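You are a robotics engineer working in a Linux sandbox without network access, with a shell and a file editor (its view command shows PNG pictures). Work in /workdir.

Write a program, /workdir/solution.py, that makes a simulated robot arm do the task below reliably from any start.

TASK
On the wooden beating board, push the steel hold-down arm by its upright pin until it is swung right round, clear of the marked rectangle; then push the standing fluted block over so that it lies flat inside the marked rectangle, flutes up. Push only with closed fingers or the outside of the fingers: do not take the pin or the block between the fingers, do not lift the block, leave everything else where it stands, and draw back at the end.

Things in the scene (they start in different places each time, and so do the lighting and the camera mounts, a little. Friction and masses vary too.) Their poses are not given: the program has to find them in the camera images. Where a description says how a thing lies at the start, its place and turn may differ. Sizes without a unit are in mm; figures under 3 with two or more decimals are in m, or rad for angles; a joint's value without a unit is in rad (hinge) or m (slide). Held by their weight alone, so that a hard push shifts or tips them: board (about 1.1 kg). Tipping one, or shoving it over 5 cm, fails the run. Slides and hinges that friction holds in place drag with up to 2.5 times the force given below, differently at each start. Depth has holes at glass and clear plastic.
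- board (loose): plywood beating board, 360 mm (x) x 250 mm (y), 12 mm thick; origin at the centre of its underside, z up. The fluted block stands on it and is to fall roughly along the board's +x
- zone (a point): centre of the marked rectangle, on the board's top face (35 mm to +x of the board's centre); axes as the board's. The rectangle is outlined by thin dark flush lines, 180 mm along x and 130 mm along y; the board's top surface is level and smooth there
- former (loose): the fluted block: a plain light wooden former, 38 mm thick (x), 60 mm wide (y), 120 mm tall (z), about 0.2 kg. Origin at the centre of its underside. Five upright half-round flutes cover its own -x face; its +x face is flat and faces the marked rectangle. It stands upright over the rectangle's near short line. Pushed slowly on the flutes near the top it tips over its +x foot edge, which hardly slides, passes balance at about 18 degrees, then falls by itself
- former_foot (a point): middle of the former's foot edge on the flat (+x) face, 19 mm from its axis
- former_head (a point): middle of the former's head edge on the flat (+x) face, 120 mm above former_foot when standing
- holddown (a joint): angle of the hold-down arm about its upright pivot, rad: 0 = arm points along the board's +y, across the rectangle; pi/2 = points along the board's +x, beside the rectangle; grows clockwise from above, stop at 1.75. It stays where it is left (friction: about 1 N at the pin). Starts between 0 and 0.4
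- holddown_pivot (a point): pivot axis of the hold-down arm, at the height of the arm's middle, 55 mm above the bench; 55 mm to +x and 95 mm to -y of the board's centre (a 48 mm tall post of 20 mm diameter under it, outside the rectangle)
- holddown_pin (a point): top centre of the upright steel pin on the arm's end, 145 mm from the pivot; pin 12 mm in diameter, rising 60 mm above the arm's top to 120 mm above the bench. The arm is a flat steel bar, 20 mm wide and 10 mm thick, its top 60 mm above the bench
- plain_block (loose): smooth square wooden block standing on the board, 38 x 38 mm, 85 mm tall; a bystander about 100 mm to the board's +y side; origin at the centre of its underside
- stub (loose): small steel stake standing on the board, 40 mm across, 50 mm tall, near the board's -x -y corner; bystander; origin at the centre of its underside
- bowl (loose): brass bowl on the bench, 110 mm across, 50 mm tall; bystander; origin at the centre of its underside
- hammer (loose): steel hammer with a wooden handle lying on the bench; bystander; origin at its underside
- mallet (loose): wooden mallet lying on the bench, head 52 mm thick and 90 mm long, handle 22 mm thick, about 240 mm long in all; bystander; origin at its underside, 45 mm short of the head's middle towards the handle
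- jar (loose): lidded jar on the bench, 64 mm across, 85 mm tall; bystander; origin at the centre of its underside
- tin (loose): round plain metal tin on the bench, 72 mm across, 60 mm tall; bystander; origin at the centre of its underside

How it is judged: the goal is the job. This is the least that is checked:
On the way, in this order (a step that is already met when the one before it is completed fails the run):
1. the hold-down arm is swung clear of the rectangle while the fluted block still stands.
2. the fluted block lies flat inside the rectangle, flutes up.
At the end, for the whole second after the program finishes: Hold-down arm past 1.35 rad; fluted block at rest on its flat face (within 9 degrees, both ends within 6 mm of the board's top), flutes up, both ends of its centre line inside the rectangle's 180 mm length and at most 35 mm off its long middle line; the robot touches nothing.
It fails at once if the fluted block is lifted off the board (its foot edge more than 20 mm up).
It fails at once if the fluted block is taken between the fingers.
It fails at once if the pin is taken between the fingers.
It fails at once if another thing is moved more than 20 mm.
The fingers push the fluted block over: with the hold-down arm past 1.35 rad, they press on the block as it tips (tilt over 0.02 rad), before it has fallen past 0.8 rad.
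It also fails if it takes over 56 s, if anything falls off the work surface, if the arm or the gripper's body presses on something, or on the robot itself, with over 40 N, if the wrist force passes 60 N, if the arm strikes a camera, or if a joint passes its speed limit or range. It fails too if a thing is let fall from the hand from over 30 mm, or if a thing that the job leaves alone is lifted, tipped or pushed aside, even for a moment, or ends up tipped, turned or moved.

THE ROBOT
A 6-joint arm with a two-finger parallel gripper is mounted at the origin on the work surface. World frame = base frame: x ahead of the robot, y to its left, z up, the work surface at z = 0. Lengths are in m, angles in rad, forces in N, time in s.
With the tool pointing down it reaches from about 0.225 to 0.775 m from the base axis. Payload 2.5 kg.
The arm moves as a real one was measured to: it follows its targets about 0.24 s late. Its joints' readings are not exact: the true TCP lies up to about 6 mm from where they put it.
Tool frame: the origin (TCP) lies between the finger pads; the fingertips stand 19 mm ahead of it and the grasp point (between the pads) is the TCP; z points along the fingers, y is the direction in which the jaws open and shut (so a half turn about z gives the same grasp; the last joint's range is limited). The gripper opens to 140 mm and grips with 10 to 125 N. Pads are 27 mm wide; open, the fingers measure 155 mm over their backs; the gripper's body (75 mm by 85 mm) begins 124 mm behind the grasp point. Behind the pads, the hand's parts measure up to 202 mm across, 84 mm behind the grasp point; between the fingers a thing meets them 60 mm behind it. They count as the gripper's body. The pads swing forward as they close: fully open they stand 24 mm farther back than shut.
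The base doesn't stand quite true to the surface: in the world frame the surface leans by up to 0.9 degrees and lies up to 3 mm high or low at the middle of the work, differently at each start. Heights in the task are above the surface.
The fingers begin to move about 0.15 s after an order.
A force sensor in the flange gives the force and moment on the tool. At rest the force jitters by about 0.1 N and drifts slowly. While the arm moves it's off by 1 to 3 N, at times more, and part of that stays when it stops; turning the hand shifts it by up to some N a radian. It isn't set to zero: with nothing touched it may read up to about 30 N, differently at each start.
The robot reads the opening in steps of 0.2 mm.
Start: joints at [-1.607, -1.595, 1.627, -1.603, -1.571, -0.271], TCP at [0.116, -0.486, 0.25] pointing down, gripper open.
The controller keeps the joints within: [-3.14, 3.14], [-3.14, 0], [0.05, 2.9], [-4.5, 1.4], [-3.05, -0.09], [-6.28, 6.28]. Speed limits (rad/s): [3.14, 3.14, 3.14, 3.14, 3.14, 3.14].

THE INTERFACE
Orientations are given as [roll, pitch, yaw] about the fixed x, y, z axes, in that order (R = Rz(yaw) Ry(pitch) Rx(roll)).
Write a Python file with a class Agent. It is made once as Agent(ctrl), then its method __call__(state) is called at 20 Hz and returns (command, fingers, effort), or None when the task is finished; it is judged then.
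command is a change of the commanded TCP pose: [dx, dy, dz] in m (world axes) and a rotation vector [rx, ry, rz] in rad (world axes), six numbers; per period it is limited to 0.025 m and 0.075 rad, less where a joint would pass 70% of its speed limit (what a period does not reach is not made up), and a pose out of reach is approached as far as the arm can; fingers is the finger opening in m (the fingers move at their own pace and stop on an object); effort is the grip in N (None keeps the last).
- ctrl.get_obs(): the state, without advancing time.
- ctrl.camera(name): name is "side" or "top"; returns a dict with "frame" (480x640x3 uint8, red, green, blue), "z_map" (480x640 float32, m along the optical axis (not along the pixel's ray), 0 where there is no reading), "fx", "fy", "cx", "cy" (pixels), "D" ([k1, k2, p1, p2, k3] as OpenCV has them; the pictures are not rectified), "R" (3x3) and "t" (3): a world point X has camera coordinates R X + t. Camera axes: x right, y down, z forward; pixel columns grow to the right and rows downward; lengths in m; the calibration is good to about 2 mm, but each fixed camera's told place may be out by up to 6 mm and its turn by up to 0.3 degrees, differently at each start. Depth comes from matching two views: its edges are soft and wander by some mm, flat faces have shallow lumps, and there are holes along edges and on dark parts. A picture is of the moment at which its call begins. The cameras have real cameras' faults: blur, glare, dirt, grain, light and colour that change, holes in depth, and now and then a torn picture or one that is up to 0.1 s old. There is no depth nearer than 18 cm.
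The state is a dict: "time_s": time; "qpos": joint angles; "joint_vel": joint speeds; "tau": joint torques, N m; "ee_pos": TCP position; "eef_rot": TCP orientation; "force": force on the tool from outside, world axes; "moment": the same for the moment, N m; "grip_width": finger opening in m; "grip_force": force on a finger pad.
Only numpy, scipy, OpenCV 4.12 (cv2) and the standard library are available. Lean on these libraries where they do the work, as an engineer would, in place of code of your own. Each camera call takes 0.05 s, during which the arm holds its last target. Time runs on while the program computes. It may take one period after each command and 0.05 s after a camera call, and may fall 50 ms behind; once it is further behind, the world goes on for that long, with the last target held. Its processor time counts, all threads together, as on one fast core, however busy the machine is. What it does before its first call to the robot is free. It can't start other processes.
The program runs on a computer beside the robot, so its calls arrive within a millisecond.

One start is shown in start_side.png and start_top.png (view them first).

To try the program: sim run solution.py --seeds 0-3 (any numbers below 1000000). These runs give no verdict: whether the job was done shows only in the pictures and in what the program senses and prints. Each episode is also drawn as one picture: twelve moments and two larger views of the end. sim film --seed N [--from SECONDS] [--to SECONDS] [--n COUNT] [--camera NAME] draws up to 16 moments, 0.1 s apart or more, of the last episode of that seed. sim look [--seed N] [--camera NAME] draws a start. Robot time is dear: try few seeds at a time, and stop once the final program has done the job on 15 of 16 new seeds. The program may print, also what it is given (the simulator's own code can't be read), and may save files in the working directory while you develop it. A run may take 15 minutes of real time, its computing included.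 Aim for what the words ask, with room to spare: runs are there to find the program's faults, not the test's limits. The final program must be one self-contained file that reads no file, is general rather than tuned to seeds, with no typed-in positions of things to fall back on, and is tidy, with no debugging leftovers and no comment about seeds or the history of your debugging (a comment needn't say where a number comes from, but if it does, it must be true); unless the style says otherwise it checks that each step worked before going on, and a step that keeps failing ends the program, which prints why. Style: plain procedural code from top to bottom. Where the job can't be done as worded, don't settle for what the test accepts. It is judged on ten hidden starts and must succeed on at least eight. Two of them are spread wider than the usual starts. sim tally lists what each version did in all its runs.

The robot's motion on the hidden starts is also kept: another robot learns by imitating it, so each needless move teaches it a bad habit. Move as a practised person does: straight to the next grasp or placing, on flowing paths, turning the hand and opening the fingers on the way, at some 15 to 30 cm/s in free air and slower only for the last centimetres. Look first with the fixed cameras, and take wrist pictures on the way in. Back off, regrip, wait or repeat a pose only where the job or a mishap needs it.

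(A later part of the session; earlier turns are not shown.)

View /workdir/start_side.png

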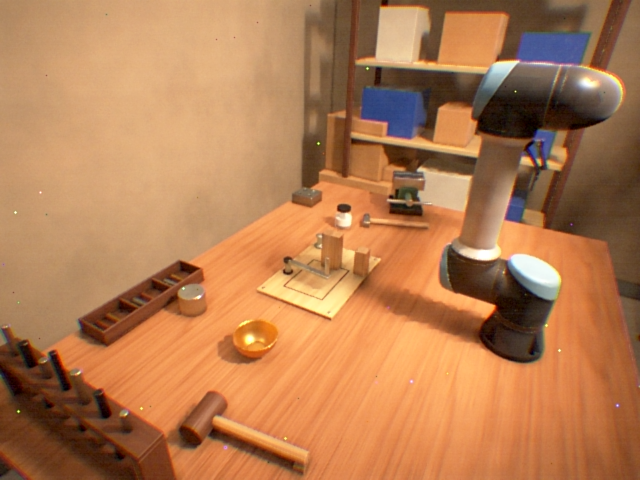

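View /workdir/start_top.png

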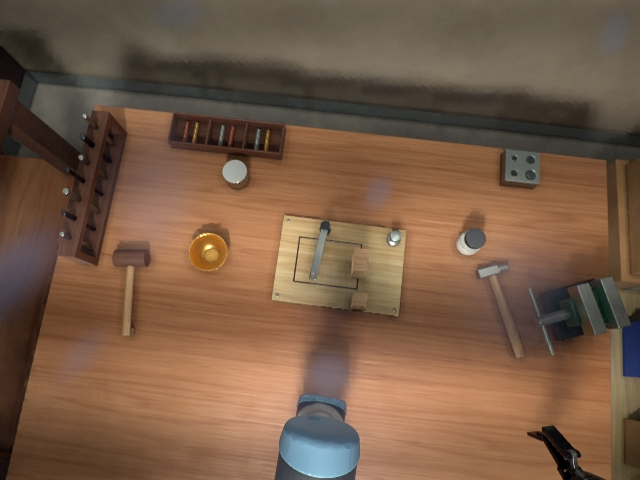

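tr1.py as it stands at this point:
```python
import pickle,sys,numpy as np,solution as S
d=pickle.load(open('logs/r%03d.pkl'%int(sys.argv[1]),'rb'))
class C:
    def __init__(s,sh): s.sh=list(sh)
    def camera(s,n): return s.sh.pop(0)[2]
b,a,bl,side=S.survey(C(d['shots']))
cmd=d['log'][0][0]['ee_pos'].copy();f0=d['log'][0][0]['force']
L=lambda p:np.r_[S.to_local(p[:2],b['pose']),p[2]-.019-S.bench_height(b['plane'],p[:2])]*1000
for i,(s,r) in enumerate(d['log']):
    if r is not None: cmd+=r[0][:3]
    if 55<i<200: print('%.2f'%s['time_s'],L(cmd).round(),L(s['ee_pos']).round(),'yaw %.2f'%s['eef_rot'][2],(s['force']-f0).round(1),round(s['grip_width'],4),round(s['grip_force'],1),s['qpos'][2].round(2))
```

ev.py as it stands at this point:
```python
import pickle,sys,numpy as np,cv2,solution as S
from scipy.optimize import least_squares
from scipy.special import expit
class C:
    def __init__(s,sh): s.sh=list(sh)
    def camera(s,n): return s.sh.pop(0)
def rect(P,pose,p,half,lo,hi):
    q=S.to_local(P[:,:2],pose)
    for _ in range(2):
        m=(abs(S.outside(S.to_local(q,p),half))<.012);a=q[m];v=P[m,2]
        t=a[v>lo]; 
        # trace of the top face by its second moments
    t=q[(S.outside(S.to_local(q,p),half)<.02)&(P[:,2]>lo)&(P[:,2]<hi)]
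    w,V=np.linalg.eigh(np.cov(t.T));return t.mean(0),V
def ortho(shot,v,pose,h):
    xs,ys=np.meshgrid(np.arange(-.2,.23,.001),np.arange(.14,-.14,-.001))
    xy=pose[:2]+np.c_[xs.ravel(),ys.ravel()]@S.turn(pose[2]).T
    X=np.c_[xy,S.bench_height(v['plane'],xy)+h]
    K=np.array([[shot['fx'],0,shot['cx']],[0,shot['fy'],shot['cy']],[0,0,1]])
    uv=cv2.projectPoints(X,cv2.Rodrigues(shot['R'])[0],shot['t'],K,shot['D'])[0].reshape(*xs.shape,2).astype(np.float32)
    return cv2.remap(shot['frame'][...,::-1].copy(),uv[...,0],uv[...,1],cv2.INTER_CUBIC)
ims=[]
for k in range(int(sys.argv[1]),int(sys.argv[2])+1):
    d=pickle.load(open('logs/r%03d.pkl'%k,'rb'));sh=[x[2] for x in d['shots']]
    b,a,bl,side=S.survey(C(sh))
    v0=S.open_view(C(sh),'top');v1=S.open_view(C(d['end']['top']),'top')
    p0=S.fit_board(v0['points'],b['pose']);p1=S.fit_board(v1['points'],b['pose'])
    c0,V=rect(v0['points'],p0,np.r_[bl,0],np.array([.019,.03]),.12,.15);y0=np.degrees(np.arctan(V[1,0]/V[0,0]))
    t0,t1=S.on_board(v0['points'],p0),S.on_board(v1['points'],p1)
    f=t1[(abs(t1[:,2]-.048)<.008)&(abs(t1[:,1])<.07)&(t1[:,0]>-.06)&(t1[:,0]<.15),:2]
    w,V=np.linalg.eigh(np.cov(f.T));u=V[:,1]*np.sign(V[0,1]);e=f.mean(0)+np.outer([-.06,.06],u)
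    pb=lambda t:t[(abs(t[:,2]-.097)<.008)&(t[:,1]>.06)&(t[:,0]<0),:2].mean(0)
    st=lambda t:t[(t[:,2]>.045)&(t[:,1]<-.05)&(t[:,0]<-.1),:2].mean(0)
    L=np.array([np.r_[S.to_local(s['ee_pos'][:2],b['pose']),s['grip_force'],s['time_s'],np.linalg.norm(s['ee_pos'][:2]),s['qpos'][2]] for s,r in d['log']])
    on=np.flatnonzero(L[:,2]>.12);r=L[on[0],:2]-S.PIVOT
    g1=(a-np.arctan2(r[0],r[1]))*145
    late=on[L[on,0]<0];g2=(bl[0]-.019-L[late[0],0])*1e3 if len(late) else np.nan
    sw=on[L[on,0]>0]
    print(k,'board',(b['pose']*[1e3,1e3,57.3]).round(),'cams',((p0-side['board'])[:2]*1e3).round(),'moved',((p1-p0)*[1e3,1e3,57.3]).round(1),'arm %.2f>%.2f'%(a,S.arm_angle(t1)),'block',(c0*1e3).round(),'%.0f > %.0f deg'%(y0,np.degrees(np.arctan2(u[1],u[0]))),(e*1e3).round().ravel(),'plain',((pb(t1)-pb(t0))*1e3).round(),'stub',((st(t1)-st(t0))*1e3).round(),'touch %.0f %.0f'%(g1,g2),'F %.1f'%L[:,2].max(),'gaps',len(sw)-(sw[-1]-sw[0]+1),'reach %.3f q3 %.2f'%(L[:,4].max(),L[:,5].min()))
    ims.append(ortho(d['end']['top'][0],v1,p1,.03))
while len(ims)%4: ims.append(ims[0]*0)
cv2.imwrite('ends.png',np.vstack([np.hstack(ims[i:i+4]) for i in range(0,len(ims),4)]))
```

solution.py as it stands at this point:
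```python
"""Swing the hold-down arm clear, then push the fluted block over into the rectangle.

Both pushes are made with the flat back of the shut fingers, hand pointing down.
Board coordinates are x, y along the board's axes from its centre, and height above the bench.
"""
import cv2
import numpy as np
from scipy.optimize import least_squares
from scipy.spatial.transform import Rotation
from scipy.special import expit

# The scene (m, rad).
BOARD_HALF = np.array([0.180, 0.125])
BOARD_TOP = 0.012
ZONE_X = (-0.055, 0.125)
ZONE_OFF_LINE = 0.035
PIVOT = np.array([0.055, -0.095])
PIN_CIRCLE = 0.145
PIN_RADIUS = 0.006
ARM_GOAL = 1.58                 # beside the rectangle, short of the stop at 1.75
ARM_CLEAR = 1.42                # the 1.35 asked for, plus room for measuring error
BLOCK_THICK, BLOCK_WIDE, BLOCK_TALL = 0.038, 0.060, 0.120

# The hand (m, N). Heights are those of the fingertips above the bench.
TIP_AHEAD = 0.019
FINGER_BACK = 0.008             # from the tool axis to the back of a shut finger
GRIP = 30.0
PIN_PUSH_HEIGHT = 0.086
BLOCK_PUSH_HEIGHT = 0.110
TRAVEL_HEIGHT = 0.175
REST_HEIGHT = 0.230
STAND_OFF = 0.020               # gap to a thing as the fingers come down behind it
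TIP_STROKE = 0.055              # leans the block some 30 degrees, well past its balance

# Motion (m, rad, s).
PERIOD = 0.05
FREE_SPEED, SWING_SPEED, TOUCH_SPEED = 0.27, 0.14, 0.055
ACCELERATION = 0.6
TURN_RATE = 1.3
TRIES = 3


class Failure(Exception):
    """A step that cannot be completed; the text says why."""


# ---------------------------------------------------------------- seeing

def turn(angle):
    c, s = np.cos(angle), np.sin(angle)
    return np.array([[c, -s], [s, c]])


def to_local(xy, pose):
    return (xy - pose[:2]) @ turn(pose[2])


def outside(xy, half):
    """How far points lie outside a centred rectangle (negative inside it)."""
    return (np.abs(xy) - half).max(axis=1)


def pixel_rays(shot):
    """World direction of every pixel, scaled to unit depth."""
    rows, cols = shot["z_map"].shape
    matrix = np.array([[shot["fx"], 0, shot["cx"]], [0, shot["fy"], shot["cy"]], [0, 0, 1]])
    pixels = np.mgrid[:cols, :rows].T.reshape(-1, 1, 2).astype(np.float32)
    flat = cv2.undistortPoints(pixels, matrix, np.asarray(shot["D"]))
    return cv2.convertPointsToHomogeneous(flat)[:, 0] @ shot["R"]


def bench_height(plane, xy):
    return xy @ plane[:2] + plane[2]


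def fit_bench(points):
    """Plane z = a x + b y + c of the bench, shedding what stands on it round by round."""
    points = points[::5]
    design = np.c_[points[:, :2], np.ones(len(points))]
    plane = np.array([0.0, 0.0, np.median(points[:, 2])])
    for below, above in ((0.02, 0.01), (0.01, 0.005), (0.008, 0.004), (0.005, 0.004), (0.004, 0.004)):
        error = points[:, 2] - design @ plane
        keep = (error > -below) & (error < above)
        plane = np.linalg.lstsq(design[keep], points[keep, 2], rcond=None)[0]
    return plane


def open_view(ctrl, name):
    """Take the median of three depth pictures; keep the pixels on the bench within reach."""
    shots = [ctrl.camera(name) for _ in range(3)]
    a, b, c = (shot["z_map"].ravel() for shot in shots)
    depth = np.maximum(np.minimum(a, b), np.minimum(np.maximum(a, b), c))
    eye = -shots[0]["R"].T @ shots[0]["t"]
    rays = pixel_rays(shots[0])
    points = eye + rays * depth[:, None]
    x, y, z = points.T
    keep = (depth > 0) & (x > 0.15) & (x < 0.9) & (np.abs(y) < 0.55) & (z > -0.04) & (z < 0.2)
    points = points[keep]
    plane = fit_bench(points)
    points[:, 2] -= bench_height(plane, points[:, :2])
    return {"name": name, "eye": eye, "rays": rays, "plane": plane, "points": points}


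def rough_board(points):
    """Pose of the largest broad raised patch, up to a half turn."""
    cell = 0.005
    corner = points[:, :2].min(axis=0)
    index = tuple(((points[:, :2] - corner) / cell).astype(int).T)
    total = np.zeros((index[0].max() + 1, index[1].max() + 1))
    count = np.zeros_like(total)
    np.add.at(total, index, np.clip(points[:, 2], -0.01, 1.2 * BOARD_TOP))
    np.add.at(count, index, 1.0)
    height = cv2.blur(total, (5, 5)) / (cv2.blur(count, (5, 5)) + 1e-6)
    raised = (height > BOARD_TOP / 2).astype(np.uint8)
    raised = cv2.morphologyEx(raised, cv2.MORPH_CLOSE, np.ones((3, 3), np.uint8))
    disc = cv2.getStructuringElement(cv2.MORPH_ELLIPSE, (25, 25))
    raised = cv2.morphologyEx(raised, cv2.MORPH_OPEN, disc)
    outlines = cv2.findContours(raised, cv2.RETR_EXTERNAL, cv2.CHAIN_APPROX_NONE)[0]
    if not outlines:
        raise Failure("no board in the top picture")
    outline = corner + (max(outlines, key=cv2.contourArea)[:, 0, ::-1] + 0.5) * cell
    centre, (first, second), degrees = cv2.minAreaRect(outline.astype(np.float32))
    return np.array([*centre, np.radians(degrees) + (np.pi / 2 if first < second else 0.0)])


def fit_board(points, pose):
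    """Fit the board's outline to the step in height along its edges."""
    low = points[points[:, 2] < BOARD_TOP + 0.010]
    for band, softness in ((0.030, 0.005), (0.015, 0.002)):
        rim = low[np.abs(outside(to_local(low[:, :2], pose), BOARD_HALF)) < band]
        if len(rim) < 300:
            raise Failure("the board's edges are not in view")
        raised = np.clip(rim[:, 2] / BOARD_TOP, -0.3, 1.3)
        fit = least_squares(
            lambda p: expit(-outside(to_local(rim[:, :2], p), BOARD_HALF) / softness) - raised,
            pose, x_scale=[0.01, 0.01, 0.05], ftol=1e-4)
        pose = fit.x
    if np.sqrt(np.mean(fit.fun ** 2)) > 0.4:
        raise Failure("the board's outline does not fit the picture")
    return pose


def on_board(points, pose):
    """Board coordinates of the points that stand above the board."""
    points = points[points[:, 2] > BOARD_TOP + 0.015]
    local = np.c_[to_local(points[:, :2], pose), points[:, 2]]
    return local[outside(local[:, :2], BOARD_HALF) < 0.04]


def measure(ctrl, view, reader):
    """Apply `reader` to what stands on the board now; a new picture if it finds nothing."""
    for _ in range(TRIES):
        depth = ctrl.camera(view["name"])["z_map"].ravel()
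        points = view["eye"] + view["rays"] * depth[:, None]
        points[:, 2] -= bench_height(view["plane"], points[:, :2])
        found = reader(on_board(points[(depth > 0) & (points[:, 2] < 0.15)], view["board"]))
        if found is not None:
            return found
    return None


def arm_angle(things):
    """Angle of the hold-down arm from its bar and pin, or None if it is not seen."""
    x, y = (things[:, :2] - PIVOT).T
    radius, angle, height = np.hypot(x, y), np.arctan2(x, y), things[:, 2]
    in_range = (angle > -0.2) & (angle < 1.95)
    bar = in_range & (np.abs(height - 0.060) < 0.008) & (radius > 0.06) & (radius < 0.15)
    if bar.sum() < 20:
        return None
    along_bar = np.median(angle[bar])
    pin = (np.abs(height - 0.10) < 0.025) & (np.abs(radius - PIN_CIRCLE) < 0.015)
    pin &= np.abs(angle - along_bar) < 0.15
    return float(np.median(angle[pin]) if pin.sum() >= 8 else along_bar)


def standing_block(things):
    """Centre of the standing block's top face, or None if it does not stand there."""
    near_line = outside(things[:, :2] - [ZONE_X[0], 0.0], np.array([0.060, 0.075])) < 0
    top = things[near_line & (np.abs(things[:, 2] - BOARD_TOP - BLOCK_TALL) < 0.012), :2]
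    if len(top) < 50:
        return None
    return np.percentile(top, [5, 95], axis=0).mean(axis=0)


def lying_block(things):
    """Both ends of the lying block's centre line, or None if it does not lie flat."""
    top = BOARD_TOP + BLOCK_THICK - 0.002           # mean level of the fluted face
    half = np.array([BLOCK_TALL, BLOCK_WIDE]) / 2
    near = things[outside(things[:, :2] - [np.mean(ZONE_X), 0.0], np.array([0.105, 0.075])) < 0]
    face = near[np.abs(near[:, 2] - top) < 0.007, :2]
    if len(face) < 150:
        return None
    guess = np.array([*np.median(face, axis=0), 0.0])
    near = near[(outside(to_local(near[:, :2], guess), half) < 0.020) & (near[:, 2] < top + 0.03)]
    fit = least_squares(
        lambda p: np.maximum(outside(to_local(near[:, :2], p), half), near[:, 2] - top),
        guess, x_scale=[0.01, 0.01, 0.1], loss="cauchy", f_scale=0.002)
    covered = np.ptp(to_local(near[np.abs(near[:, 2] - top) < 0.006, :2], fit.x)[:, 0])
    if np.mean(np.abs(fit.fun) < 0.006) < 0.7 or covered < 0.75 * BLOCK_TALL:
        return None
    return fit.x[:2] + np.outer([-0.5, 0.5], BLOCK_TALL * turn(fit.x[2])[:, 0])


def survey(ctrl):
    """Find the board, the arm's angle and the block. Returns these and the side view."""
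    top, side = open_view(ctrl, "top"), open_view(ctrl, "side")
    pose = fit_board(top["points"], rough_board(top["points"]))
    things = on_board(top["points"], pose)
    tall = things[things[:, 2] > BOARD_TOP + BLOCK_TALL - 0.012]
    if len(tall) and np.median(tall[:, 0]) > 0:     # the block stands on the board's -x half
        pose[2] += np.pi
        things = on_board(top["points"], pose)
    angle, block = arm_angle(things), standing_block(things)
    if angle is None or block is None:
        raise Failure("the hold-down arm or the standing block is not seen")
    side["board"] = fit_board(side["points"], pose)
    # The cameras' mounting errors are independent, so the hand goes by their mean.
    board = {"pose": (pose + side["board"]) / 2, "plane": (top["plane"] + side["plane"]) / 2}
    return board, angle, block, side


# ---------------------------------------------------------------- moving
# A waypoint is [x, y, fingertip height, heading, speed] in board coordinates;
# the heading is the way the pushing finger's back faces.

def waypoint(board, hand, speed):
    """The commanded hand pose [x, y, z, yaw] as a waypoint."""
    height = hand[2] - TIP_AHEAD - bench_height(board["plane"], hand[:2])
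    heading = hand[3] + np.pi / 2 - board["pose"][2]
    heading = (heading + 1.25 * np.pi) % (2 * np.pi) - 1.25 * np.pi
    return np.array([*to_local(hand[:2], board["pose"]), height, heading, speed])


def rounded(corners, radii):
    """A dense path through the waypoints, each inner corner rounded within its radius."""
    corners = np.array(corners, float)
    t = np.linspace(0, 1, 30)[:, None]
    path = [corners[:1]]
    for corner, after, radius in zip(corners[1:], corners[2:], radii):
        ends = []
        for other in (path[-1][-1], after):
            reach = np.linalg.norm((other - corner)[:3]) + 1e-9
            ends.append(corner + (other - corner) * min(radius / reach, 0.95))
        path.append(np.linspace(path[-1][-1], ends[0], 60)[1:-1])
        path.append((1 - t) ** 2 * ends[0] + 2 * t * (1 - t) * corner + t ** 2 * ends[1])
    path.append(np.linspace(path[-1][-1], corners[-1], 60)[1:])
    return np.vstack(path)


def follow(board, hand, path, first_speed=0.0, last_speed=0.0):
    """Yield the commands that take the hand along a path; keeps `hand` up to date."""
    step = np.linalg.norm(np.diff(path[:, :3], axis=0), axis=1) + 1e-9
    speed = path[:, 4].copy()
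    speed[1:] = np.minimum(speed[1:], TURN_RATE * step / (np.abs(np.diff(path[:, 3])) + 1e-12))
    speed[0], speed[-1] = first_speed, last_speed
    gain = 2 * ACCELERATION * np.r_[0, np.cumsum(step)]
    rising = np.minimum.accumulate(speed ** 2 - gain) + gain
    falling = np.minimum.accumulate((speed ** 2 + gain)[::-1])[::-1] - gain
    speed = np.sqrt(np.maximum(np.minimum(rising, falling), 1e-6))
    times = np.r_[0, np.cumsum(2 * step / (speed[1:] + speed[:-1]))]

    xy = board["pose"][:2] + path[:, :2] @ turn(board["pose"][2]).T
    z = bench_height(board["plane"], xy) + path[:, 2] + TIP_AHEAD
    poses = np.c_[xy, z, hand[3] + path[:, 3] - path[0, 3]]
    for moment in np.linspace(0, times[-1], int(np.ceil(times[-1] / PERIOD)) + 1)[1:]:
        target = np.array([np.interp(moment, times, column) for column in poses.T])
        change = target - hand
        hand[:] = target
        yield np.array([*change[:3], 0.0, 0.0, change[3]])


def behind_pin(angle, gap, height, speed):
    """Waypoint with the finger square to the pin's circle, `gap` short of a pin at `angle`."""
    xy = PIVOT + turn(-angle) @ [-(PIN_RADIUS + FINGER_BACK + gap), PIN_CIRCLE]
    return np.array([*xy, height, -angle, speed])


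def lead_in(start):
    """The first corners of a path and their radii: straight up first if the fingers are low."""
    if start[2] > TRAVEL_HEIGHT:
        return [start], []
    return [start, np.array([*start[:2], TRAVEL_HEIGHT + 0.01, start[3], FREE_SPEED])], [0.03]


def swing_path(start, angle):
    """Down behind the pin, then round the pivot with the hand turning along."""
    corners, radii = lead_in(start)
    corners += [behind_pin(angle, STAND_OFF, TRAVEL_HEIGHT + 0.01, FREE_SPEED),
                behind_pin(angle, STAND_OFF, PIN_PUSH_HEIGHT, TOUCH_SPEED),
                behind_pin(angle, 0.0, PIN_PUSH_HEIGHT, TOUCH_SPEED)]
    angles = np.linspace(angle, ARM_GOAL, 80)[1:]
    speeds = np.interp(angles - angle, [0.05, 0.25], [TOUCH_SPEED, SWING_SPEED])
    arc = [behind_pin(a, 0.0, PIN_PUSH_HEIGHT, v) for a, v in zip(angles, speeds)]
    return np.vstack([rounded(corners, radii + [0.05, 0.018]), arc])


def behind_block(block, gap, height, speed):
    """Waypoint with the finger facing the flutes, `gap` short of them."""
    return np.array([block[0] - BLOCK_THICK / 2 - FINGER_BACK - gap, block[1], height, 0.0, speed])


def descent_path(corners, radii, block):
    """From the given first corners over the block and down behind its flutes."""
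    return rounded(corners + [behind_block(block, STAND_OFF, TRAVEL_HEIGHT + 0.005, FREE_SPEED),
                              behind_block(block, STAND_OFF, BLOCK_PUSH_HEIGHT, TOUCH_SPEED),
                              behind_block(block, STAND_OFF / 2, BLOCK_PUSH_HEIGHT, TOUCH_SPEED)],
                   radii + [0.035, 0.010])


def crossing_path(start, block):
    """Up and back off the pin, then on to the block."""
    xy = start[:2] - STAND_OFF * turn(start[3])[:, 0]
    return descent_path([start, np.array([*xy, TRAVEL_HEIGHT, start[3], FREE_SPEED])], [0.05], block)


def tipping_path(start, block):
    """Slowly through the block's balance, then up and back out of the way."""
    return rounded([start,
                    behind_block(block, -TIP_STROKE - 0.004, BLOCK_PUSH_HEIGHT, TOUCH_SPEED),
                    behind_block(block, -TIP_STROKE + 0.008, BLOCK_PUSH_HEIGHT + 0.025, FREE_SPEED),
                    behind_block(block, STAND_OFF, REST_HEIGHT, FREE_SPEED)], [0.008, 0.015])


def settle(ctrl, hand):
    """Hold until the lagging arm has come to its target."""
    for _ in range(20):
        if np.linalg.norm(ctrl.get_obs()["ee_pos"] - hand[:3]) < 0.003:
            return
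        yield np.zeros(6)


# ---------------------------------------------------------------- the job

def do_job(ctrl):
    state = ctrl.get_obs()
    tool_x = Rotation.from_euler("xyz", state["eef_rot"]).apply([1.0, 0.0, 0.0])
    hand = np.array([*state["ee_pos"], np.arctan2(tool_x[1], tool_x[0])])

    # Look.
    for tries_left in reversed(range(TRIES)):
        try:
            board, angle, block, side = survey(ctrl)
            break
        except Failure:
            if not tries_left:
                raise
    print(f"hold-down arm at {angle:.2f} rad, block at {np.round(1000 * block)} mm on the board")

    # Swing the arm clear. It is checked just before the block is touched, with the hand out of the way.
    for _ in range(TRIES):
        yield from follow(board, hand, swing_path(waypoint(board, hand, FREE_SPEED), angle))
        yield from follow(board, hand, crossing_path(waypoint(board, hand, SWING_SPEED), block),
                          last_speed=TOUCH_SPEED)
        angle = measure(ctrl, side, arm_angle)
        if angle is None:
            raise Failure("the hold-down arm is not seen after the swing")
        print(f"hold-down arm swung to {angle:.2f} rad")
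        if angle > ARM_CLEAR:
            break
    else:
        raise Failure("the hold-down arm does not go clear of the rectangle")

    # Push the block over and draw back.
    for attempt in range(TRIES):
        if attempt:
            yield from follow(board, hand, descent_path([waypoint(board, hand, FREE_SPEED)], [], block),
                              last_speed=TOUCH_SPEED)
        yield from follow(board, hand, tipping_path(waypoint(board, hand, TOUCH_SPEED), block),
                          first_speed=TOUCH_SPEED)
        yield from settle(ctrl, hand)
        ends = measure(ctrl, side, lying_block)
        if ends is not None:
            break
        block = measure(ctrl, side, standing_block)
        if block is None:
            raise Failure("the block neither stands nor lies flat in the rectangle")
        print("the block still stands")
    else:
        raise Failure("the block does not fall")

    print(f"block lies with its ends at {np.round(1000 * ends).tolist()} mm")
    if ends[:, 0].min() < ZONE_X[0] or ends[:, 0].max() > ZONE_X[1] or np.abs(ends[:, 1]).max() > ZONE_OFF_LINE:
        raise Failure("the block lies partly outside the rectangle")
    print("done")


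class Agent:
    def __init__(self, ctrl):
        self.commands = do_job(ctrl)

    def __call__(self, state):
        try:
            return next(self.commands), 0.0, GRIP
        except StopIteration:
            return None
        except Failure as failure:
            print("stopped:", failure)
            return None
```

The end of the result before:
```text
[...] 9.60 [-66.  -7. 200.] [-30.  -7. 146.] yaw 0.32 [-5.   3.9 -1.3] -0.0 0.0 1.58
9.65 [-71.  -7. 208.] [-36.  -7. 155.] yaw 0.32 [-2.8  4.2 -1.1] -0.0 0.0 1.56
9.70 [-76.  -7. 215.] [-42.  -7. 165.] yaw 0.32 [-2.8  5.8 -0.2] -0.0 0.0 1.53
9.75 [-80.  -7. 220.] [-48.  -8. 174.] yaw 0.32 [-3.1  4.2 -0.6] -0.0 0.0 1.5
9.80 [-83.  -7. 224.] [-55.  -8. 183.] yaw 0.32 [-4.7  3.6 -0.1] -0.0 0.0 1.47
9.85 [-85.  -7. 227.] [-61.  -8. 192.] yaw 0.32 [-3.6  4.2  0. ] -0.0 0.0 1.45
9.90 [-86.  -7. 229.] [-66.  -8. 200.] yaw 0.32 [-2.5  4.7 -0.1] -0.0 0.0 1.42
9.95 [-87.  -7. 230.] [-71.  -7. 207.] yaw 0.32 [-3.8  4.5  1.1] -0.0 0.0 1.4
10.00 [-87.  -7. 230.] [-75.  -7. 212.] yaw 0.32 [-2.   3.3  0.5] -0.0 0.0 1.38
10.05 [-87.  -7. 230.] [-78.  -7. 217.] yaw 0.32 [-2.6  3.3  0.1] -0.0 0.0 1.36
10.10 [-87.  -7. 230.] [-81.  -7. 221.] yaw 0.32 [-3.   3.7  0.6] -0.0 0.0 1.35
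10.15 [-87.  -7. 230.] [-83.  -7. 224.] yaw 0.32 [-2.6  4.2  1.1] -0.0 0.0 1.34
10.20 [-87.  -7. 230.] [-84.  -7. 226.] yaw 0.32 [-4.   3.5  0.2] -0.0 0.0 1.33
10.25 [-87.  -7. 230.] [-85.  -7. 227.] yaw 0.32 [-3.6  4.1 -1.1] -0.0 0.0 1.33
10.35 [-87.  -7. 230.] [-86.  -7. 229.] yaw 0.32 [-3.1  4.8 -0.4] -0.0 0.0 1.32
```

```bash
cd /workdir; python3 - <<'E'
s=open('solution.py').read()
s=s.replace("FINGER_BACK = 0.008 ","FINGER_BACK = 0.009 ").replace("PIN_PUSH_HEIGHT = 0.086","PIN_PUSH_HEIGHT = 0.093")
s=s.replace("STAND_OFF = 0.020               # gap to a thing as the fingers come down behind it","STAND_OFF = 0.027               # gap as the fingers come down, so they run level before they touch")
s=s.replace("radii + [0.05, 0.018]","radii + [0.05, 0.010]")
s=s.replace("TIP_STROKE = 0.055 ","TIP_STROKE = 0.057 ").replace("-TIP_STROKE - 0.004","-TIP_STROKE").replace("-TIP_STROKE + 0.008","0.012 - TIP_STROKE")
open('solution.py','w').write(s)
E
cat solution.py wrap.py > dev.py; sim run dev.py --seeds 103-103;sim run dev.py --seeds 106-106;sim run dev.py --seeds 100-100; python3 ev.py 6 8;  python3 tr1.py 6 | sed -n 1,26p
```

```text
seed 103: ran (13.75 s, 0.05 s of it while the program computed)
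  peaks (forces smoothed over 0.04 s; joint_speed as a share of its limit): {'wrist_N': 3.45, 'joint_speed': 0.53}
  printed:
    hold-down arm at 0.08 rad, block at [-40.  -7.] mm on the board
    hold-down arm swung to 1.54 rad
    block lies with its ends at [[-19.0, -13.0], [101.0, -3.0]] mm
    done
    finished at 10.55
    log 6
seed 103 drawn, picture: /workdir/pics/film_23_103.png
1 run
seed 106: ran (13.6 s, 0.05 s of it while the program computed)
  peaks (forces smoothed over 0.04 s; joint_speed as a share of its limit): {'wrist_N': 3.24, 'joint_speed': 0.54}
  printed:
    hold-down arm at 0.35 rad, block at [-39.  -4.] mm on the board
    hold-down arm swung to 1.55 rad
    block lies with its ends at [[-20.0, -4.0], [99.0, -18.0]] mm
    done
    finished at 10.4
    log 7
seed 106 drawn, picture: /workdir/pics/film_24_106.png
1 run
seed 100: ran (14.25 s, 0.05 s of it while the program computed)
  peaks (forces smoothed over 0.04 s; joint_speed as a share of its limit): {'wrist_N': 5.29, 'joint_speed': 0.54}
  printed:
    hold-down arm at 0.01 rad, block at [-40.   4.] mm on the board
    hold-down arm swung to 1.58 rad
    block lies with its ends at [[-19.0, 3.0], [101.0, 14.0]] mm
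    done
    finished at 11.05
    log 8
seed 100 drawn, picture: /workdir/pics/film_25_100.png
1 run
6 board [568. -58. 109.] cams [5. 5.] moved [-0.  -0.2 -0.3] arm 0.08>1.53 block [-39.  -6.] -5 > 3 deg [-17.  -7. 103.  -1.] plain [-1.  1.] stub [ 1. -0.] touch 23 16 F 1.3 gaps 0 reach 0.622 q3 1.31
7 board [573. -77.  88.] cams [-1. -8.] moved [-0.4  0.4  0.3] arm 0.35>1.54 block [-39.  -4.] -4 > -1 deg [-19.  -9. 101. -11.] plain [ 0. -0.] stub [-2. -1.] touch 12 6 F 1.1 gaps 0 reach 0.668 q3 1.36
8 board [568.  47.  66.] cams [-3. -9.] moved [0.6 0.3 0.1] arm 0.01>1.55 block [-40.   4.] 0 > 6 deg [-19.   6. 100.  18.] plain [-1.  1.] stub [-0.  0.] touch 5 0 F 2.2 gaps 0 reach 0.746 q3 1.09
3.15 [ 25.  53. 107.] [ 21.  58. 143.] yaw 0.23 [-2.3  3.7  0.7] 0.0 0.0 1.81
3.20 [ 25.  53. 103.] [ 22.  56. 136.] yaw 0.23 [-2.   3.   0.2] 0.0 0.0 1.82
3.25 [25. 53. 99.] [ 23.  55. 129.] yaw 0.24 [-1.8  3.9  0.6] 0.0 0.0 1.83
3.30 [27. 53. 96.] [ 24.  54. 123.] yaw 0.24 [-2.6  3.   0.4] 0.0 0.0 1.84
3.35 [29. 53. 94.] [ 24.  54. 117.] yaw 0.24 [-3.   2.7 -0.4] 0.0 0.0 1.85
3.40 [32. 52. 93.] [ 24.  53. 112.] yaw 0.24 [-3.2  3.4  0.2] 0.0 0.0 1.86
3.45 [34. 52. 93.] [ 25.  53. 108.] yaw 0.24 [-2.   2.9  0.3] 0.0 0.0 1.87
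3.50 [37. 52. 93.] [ 26.  53. 104.] yaw 0.24 [-2.3  3.5 -0.4] 0.0 0.0 1.88
3.55 [40. 52. 93.] [ 27.  53. 101.] yaw 0.24 [-2.3  3.8  0.3] 0.0 0.0 1.88
3.60 [42. 52. 93.] [29. 53. 99.] yaw 0.24 [-2.4  3.5  0.5] 0.0 0.0 1.89
3.65 [45. 51. 93.] [31. 52. 97.] yaw 0.24 [-2.1  3.8  0.7] 0.0 0.0 1.89
3.70 [48. 51. 93.] [33. 52. 96.] yaw 0.24 [-3.3  3.5 -0.2] 0.0 0.0 1.9
3.75 [51. 51. 93.] [36. 52. 95.] yaw 0.24 [-2.   3.6  0. ] 0.0 0.0 1.9
3.80 [53. 51. 93.] [38. 52. 94.] yaw 0.24 [-1.2  3.9 -0.6] 0.0 0.0 1.9
3.85 [56. 51. 93.] [41. 52. 94.] yaw 0.24 [-1.8  2.9  0.3] 0.0 0.0 1.91
3.90 [59. 51. 93.] [43. 51. 94.] yaw 0.24 [-2.9  1.8  0.3] -0.0 0.8 1.91
3.95 [62. 51. 93.] [46. 51. 93.] yaw 0.24 [-2.2  0.6  0.9] -0.0 1.0 1.91
4.00 [65. 50. 93.] [49. 51. 93.] yaw 0.23 [-3.4  1.2  1.1] -0.0 1.1 1.91
4.05 [69. 50. 93.] [51. 51. 93.] yaw 0.22 [-4.2  1.2  0.6] -0.0 1.2 1.92
4.10 [74. 50. 93.] [54. 51. 93.] yaw 0.21 [-2.5  2.3  0.7] -0.0 1.0 1.92
4.15 [79. 49. 93.] [57. 51. 93.] yaw 0.20 [-2.1  1.   1.8] -0.0 1.0 1.92
4.20 [85. 48. 93.] [60. 50. 93.] yaw 0.18 [-2.3  0.8  1.5] -0.0 1.0 1.92
4.25 [91. 46. 93.] [64. 50. 93.] yaw 0.16 [-0.5  1.7  1.2] -0.0 1.0 1.93
4.30 [98. 44. 93.] [67. 50. 93.] yaw 0.13 [-1.6  2.   0.2] -0.0 1.0 1.93
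4.35 [105.  42.  93.] [72. 49. 93.] yaw 0.10 [-1.8  0.7  0.5] -0.0 1.0 1.93
4.40 [111.  40.  93.] [77. 48. 93.] yaw 0.07 [-0.8  0.3  0.5] -0.0 1.0 1.93
```

```bash
cd /workdir; sed -i 's/FINGER_BACK = 0.009 /FINGER_BACK = 0.008 /' solution.py; cat > ba.py <<'E'
import sys;sys.argv=['',0,-1]
src=open('ev.py').read().split('ims=[]')[0];exec(src)
rows=[]
for k in (0,1,2,3,5,6,7,8):
    d=pickle.load(open('logs/r%03d.pkl'%k,'rb'));sh=[x[2] for x in d['shots']]
    b,a,bl,side=S.survey(C(sh))
    v0=S.open_view(C(sh),'top');v1=S.open_view(C(d['end']['top']),'top')
    p0=S.fit_board(v0['points'],b['pose']);p1=S.fit_board(v1['points'],b['pose'])
    av=lambda ss:dict(ss[0],frame=np.mean([s['frame'] for s in ss],0).astype(np.uint8))
    A=ortho(av(sh[:3]),v0,p0,.132)[70:210,100:210];B=ortho(av(d['end']['top']),v1,p1,.05)[70:210,130:340]
    im=cv2.resize(np.hstack([cv2.normalize(x,None,0,255,cv2.NORM_MINMAX) for x in(A,B)]),None,fx=2,fy=2,interpolation=cv2.INTER_CUBIC)
    for y in(70,140,210): im[y,::6]=(0,0,255)
    rows.append(im)
cv2.imwrite('ba.png',np.hstack([np.vstack(rows[:4]),np.vstack(rows[4:])]))
E
python3 ba.py
```

View /workdir/ba.png

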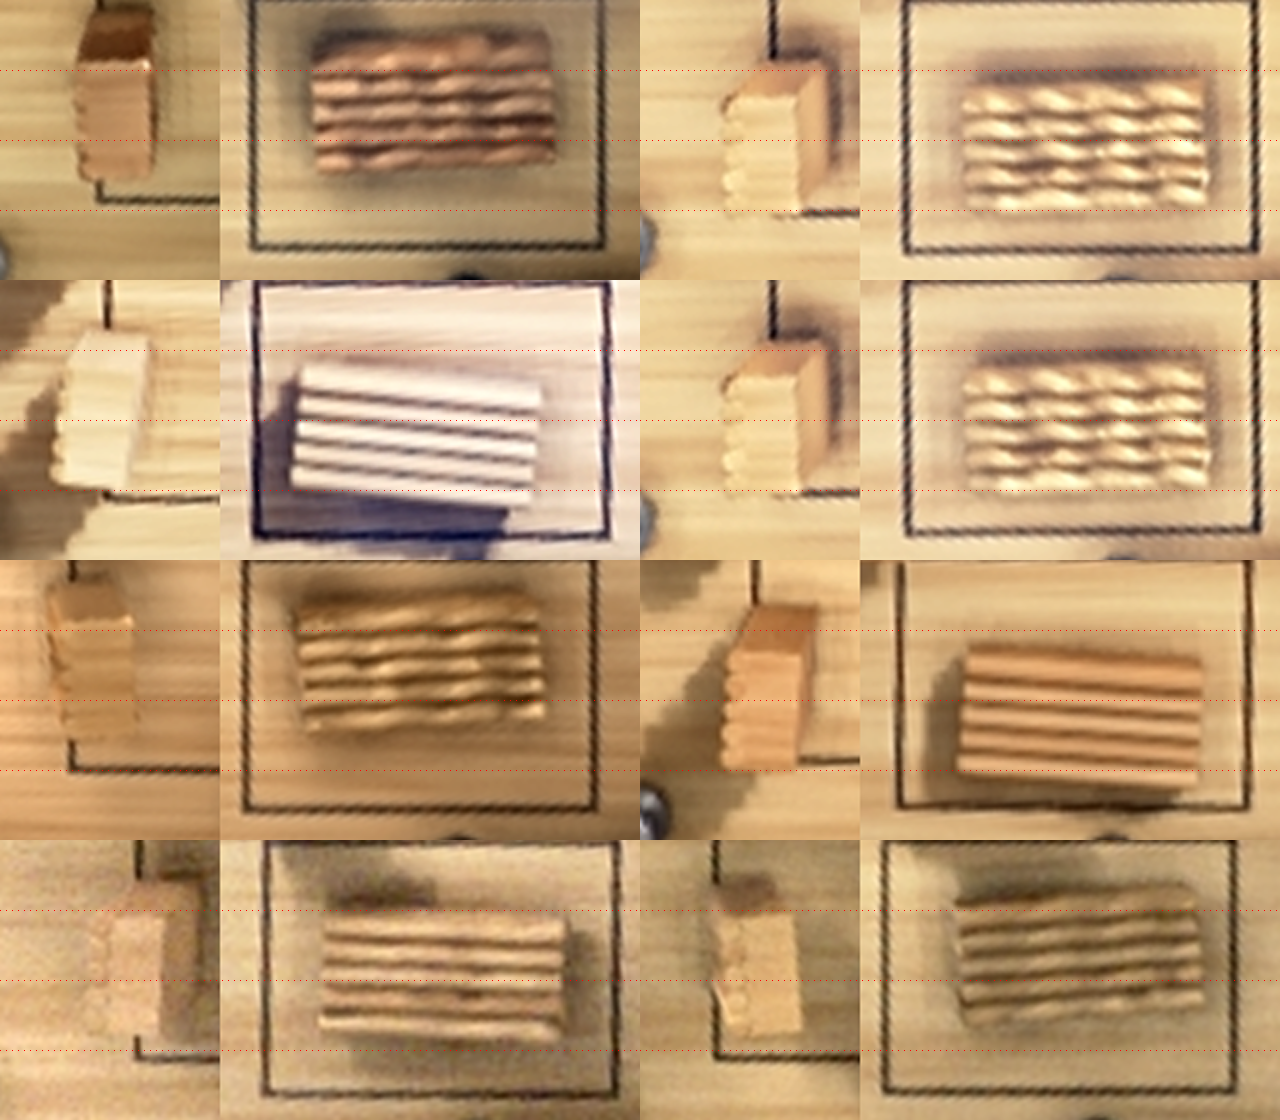

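```bash
cd /workdir; sim run solution.py --seeds 2000-2007 | grep -v -e printed -e drawn
```

```text
seed 2000: ran (11.8 s, 0.05 s of it while the program computed)
  peaks (forces smoothed over 0.04 s; joint_speed as a share of its limit): {'wrist_N': 2.72, 'joint_speed': 0.56}
    hold-down arm at 0.08 rad, block at [-42.  -3.] mm on the board
    hold-down arm swung to 1.56 rad
    block lies with its ends at [[-26.0, -7.0], [94.0, -9.0]] mm
    done
seed 2001: ran (11.65 s)
  peaks (forces smoothed over 0.04 s; joint_speed as a share of its limit): {'wrist_N': 4.15, 'joint_speed': 0.54}
    hold-down arm at 0.35 rad, block at [-43.  -3.] mm on the board
    hold-down arm swung to 1.54 rad
    block lies with its ends at [[-28.0, -4.0], [91.0, 7.0]] mm
    done
seed 2002: ran (11.85 s, 0.05 s of it while the program computed)
  peaks (forces smoothed over 0.04 s; joint_speed as a share of its limit): {'wrist_N': 3.37, 'joint_speed': 0.57}
    hold-down arm at 0.07 rad, block at [-44.  -6.] mm on the board
    hold-down arm swung to 1.55 rad
    block lies with its ends at [[-24.0, -10.0], [95.0, -22.0]] mm
    done
seed 2003: ran (11.61 s, 0.06 s of it while the program computed)
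  peaks (forces smoothed over 0.04 s; joint_speed as a share of its limit): {'wrist_N': 3.4, 'joint_speed': 0.53}
    hold-down arm at 0.11 rad, block at [-36.  -7.] mm on the board
    hold-down arm swung to 1.54 rad
    block lies with its ends at [[-21.0, -13.0], [99.0, -11.0]] mm
    done
seed 2004: ran (12.0 s)
  peaks (forces smoothed over 0.04 s; joint_speed as a share of its limit): {'wrist_N': 2.24, 'joint_speed': 0.55}
    hold-down arm at 0.05 rad, block at [-46.  -8.] mm on the board
    hold-down arm swung to 1.55 rad
    block lies with its ends at [[-26.0, -16.0], [93.0, -11.0]] mm
    done
seed 2005: ran (11.65 s)
  peaks (forces smoothed over 0.04 s; joint_speed as a share of its limit): {'wrist_N': 3.93, 'joint_speed': 0.55}
    hold-down arm at 0.35 rad, block at [-54.   4.] mm on the board
    hold-down arm swung to 1.55 rad
    block lies with its ends at [[-29.0, 1.0], [91.0, 4.0]] mm
    done
seed 2006: ran (12.05 s, 0.05 s of it while the program computed)
  peaks (forces smoothed over 0.04 s; joint_speed as a share of its limit): {'wrist_N': 1.72, 'joint_speed': 0.57}
    hold-down arm at 0.31 rad, block at [-47.  14.] mm on the board
    hold-down arm swung to 1.58 rad
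    block lies with its ends at [[-28.0, 12.0], [92.0, 11.0]] mm
    done
seed 2007: ran (11.4 s)
  peaks (forces smoothed over 0.04 s; joint_speed as a share of its limit): {'wrist_N': 2.27, 'joint_speed': 0.55}
    hold-down arm at 0.37 rad, block at [-48.   5.] mm on the board
    hold-down arm swung to 1.55 rad
    block lies with its ends at [[-29.0, -1.0], [90.0, -11.0]] mm
    done
8 run
```

```bash
cd /workdir; sim run solution.py --seeds 2008-2015 | grep -v -e printed -e drawn; python3 - <<'E'
import cv2,glob,numpy as np
T=[]
for s in range(2000,2016):
    im=cv2.imread(glob.glob('pics/film_*_%d.png'%s)[0]);c=im[675+130:675+310,600+200:600+440]
    c=cv2.resize(c,None,fx=1.8,fy=1.8,interpolation=cv2.INTER_CUBIC);cv2.putText(c,str(s),(5,20),0,.6,(255,255,255),2);T.append(c)
cv2.imwrite('all.png',np.vstack([np.hstack(T[i:i+4]) for i in range(0,16,4)]))
E
sim tally
```

View /workdir/all.png

```text
seed 2008: ran (11.65 s, 0.05 s of it while the program computed)
  peaks (forces smoothed over 0.04 s; joint_speed as a share of its limit): {'wrist_N': 5.13, 'joint_speed': 0.56}
    hold-down arm at 0.16 rad, block at [-48.   8.] mm on the board
    hold-down arm swung to 1.58 rad
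    block lies with its ends at [[-25.0, 5.0], [94.0, 17.0]] mm
    done
seed 2009: ran (12.26 s, 0.06 s of it while the program computed)
  peaks (forces smoothed over 0.04 s; joint_speed as a share of its limit): {'wrist_N': 2.52, 'joint_speed': 0.57}
    hold-down arm at 0.02 rad, block at [-51.  -7.] mm on the board
    hold-down arm swung to 1.51 rad
    block lies with its ends at [[-28.0, -6.0], [91.0, -13.0]] mm
    done
seed 2010: ran (12.11 s, 0.06 s of it while the program computed)
  peaks (forces smoothed over 0.04 s; joint_speed as a share of its limit): {'wrist_N': 2.34, 'joint_speed': 0.55}
    hold-down arm at 0.30 rad, block at [-41.   2.] mm on the board
    hold-down arm swung to 1.52 rad
    block lies with its ends at [[-20.0, 4.0], [100.0, 6.0]] mm
    done
seed 2011: ran (12.15 s, 0.05 s of it while the program computed)
  peaks (forces smoothed over 0.04 s; joint_speed as a share of its limit): {'wrist_N': 4.44, 'joint_speed': 0.54}
    hold-down arm at 0.11 rad, block at [-45.  -2.] mm on the board
    hold-down arm swung to 1.58 rad
    block lies with its ends at [[-23.0, -4.0], [96.0, 9.0]] mm
    done
seed 2012: ran (11.7 s, 0.05 s of it while the program computed)
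  peaks (forces smoothed over 0.04 s; joint_speed as a share of its limit): {'wrist_N': 2.73, 'joint_speed': 0.58}
    hold-down arm at 0.10 rad, block at [-37.  11.] mm on the board
    hold-down arm swung to 1.53 rad
    block lies with its ends at [[-23.0, 4.0], [97.0, 1.0]] mm
    done
seed 2013: ran (11.05 s)
  peaks (forces smoothed over 0.04 s; joint_speed as a share of its limit): {'wrist_N': 3.19, 'joint_speed': 0.52}
    hold-down arm at 0.37 rad, block at [-39.   0.] mm on the board
    hold-down arm swung to 1.55 rad
    block lies with its ends at [[-23.0, 1.0], [96.0, 17.0]] mm
    done
seed 2014: ran (11.95 s)
  peaks (forces smoothed over 0.04 s; joint_speed as a share of its limit): {'wrist_N': 6.3, 'joint_speed': 0.54}
    hold-down arm at 0.17 rad, block at [-44.  15.] mm on the board
    hold-down arm swung to 1.53 rad
    block lies with its ends at [[-23.0, 11.0], [97.0, 12.0]] mm
    done
seed 2015: ran (11.45 s)
  peaks (forces smoothed over 0.04 s; joint_speed as a share of its limit): {'wrist_N': 2.6, 'joint_speed': 0.52}
    hold-down arm at 0.20 rad, block at [-49.  -7.] mm on the board
    hold-down arm swung to 1.56 rad
    block lies with its ends at [[-30.0, -8.0], [90.0, 2.0]] mm
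    done
8 run
version 1, cap.py: 1 runs, on seeds 0; peak wrist force 0 N, highest fall 0 mm, largest shift of a thing to be left alone 0 mm
version 2, cap.py: 7 runs, on seeds 1-7; peak wrist force 0 N, highest fall 0 mm, largest shift of a thing to be left alone 0 mm
version 3, dev.py: 1 runs, on seeds 0; peak wrist force 4 N, highest fall 0 mm, largest shift of a thing to be left alone 0 mm
version 4, dev.py: 3 runs, on seeds 5-7; peak wrist force 5 N, highest fall 0 mm, largest shift of a thing to be left alone 1 mm
version 5, dev.py: 1 runs, on seeds 1; peak wrist force 3 N, highest fall 0 mm, largest shift of a thing to be left alone 0 mm
version 6, solution.py: 8 runs, on seeds 100-107; peak wrist force 16 N, highest fall 0 mm, largest shift of a thing to be left alone 2 mm
version 7, dev.py: 1 runs, on seeds 103; peak wrist force 13 N, highest fall 0 mm, largest shift of a thing to be left alone 0 mm
version 8, dev.py: 3 runs, on seeds 100,103,106; peak wrist force 5 N, highest fall 0 mm, largest shift of a thing to be left alone 0 mm
version 9, solution.py as it stands: 16 runs, on seeds 2000-2015; peak wrist force 6 N, highest fall 0 mm, largest shift of a thing to be left alone 5 mm
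```

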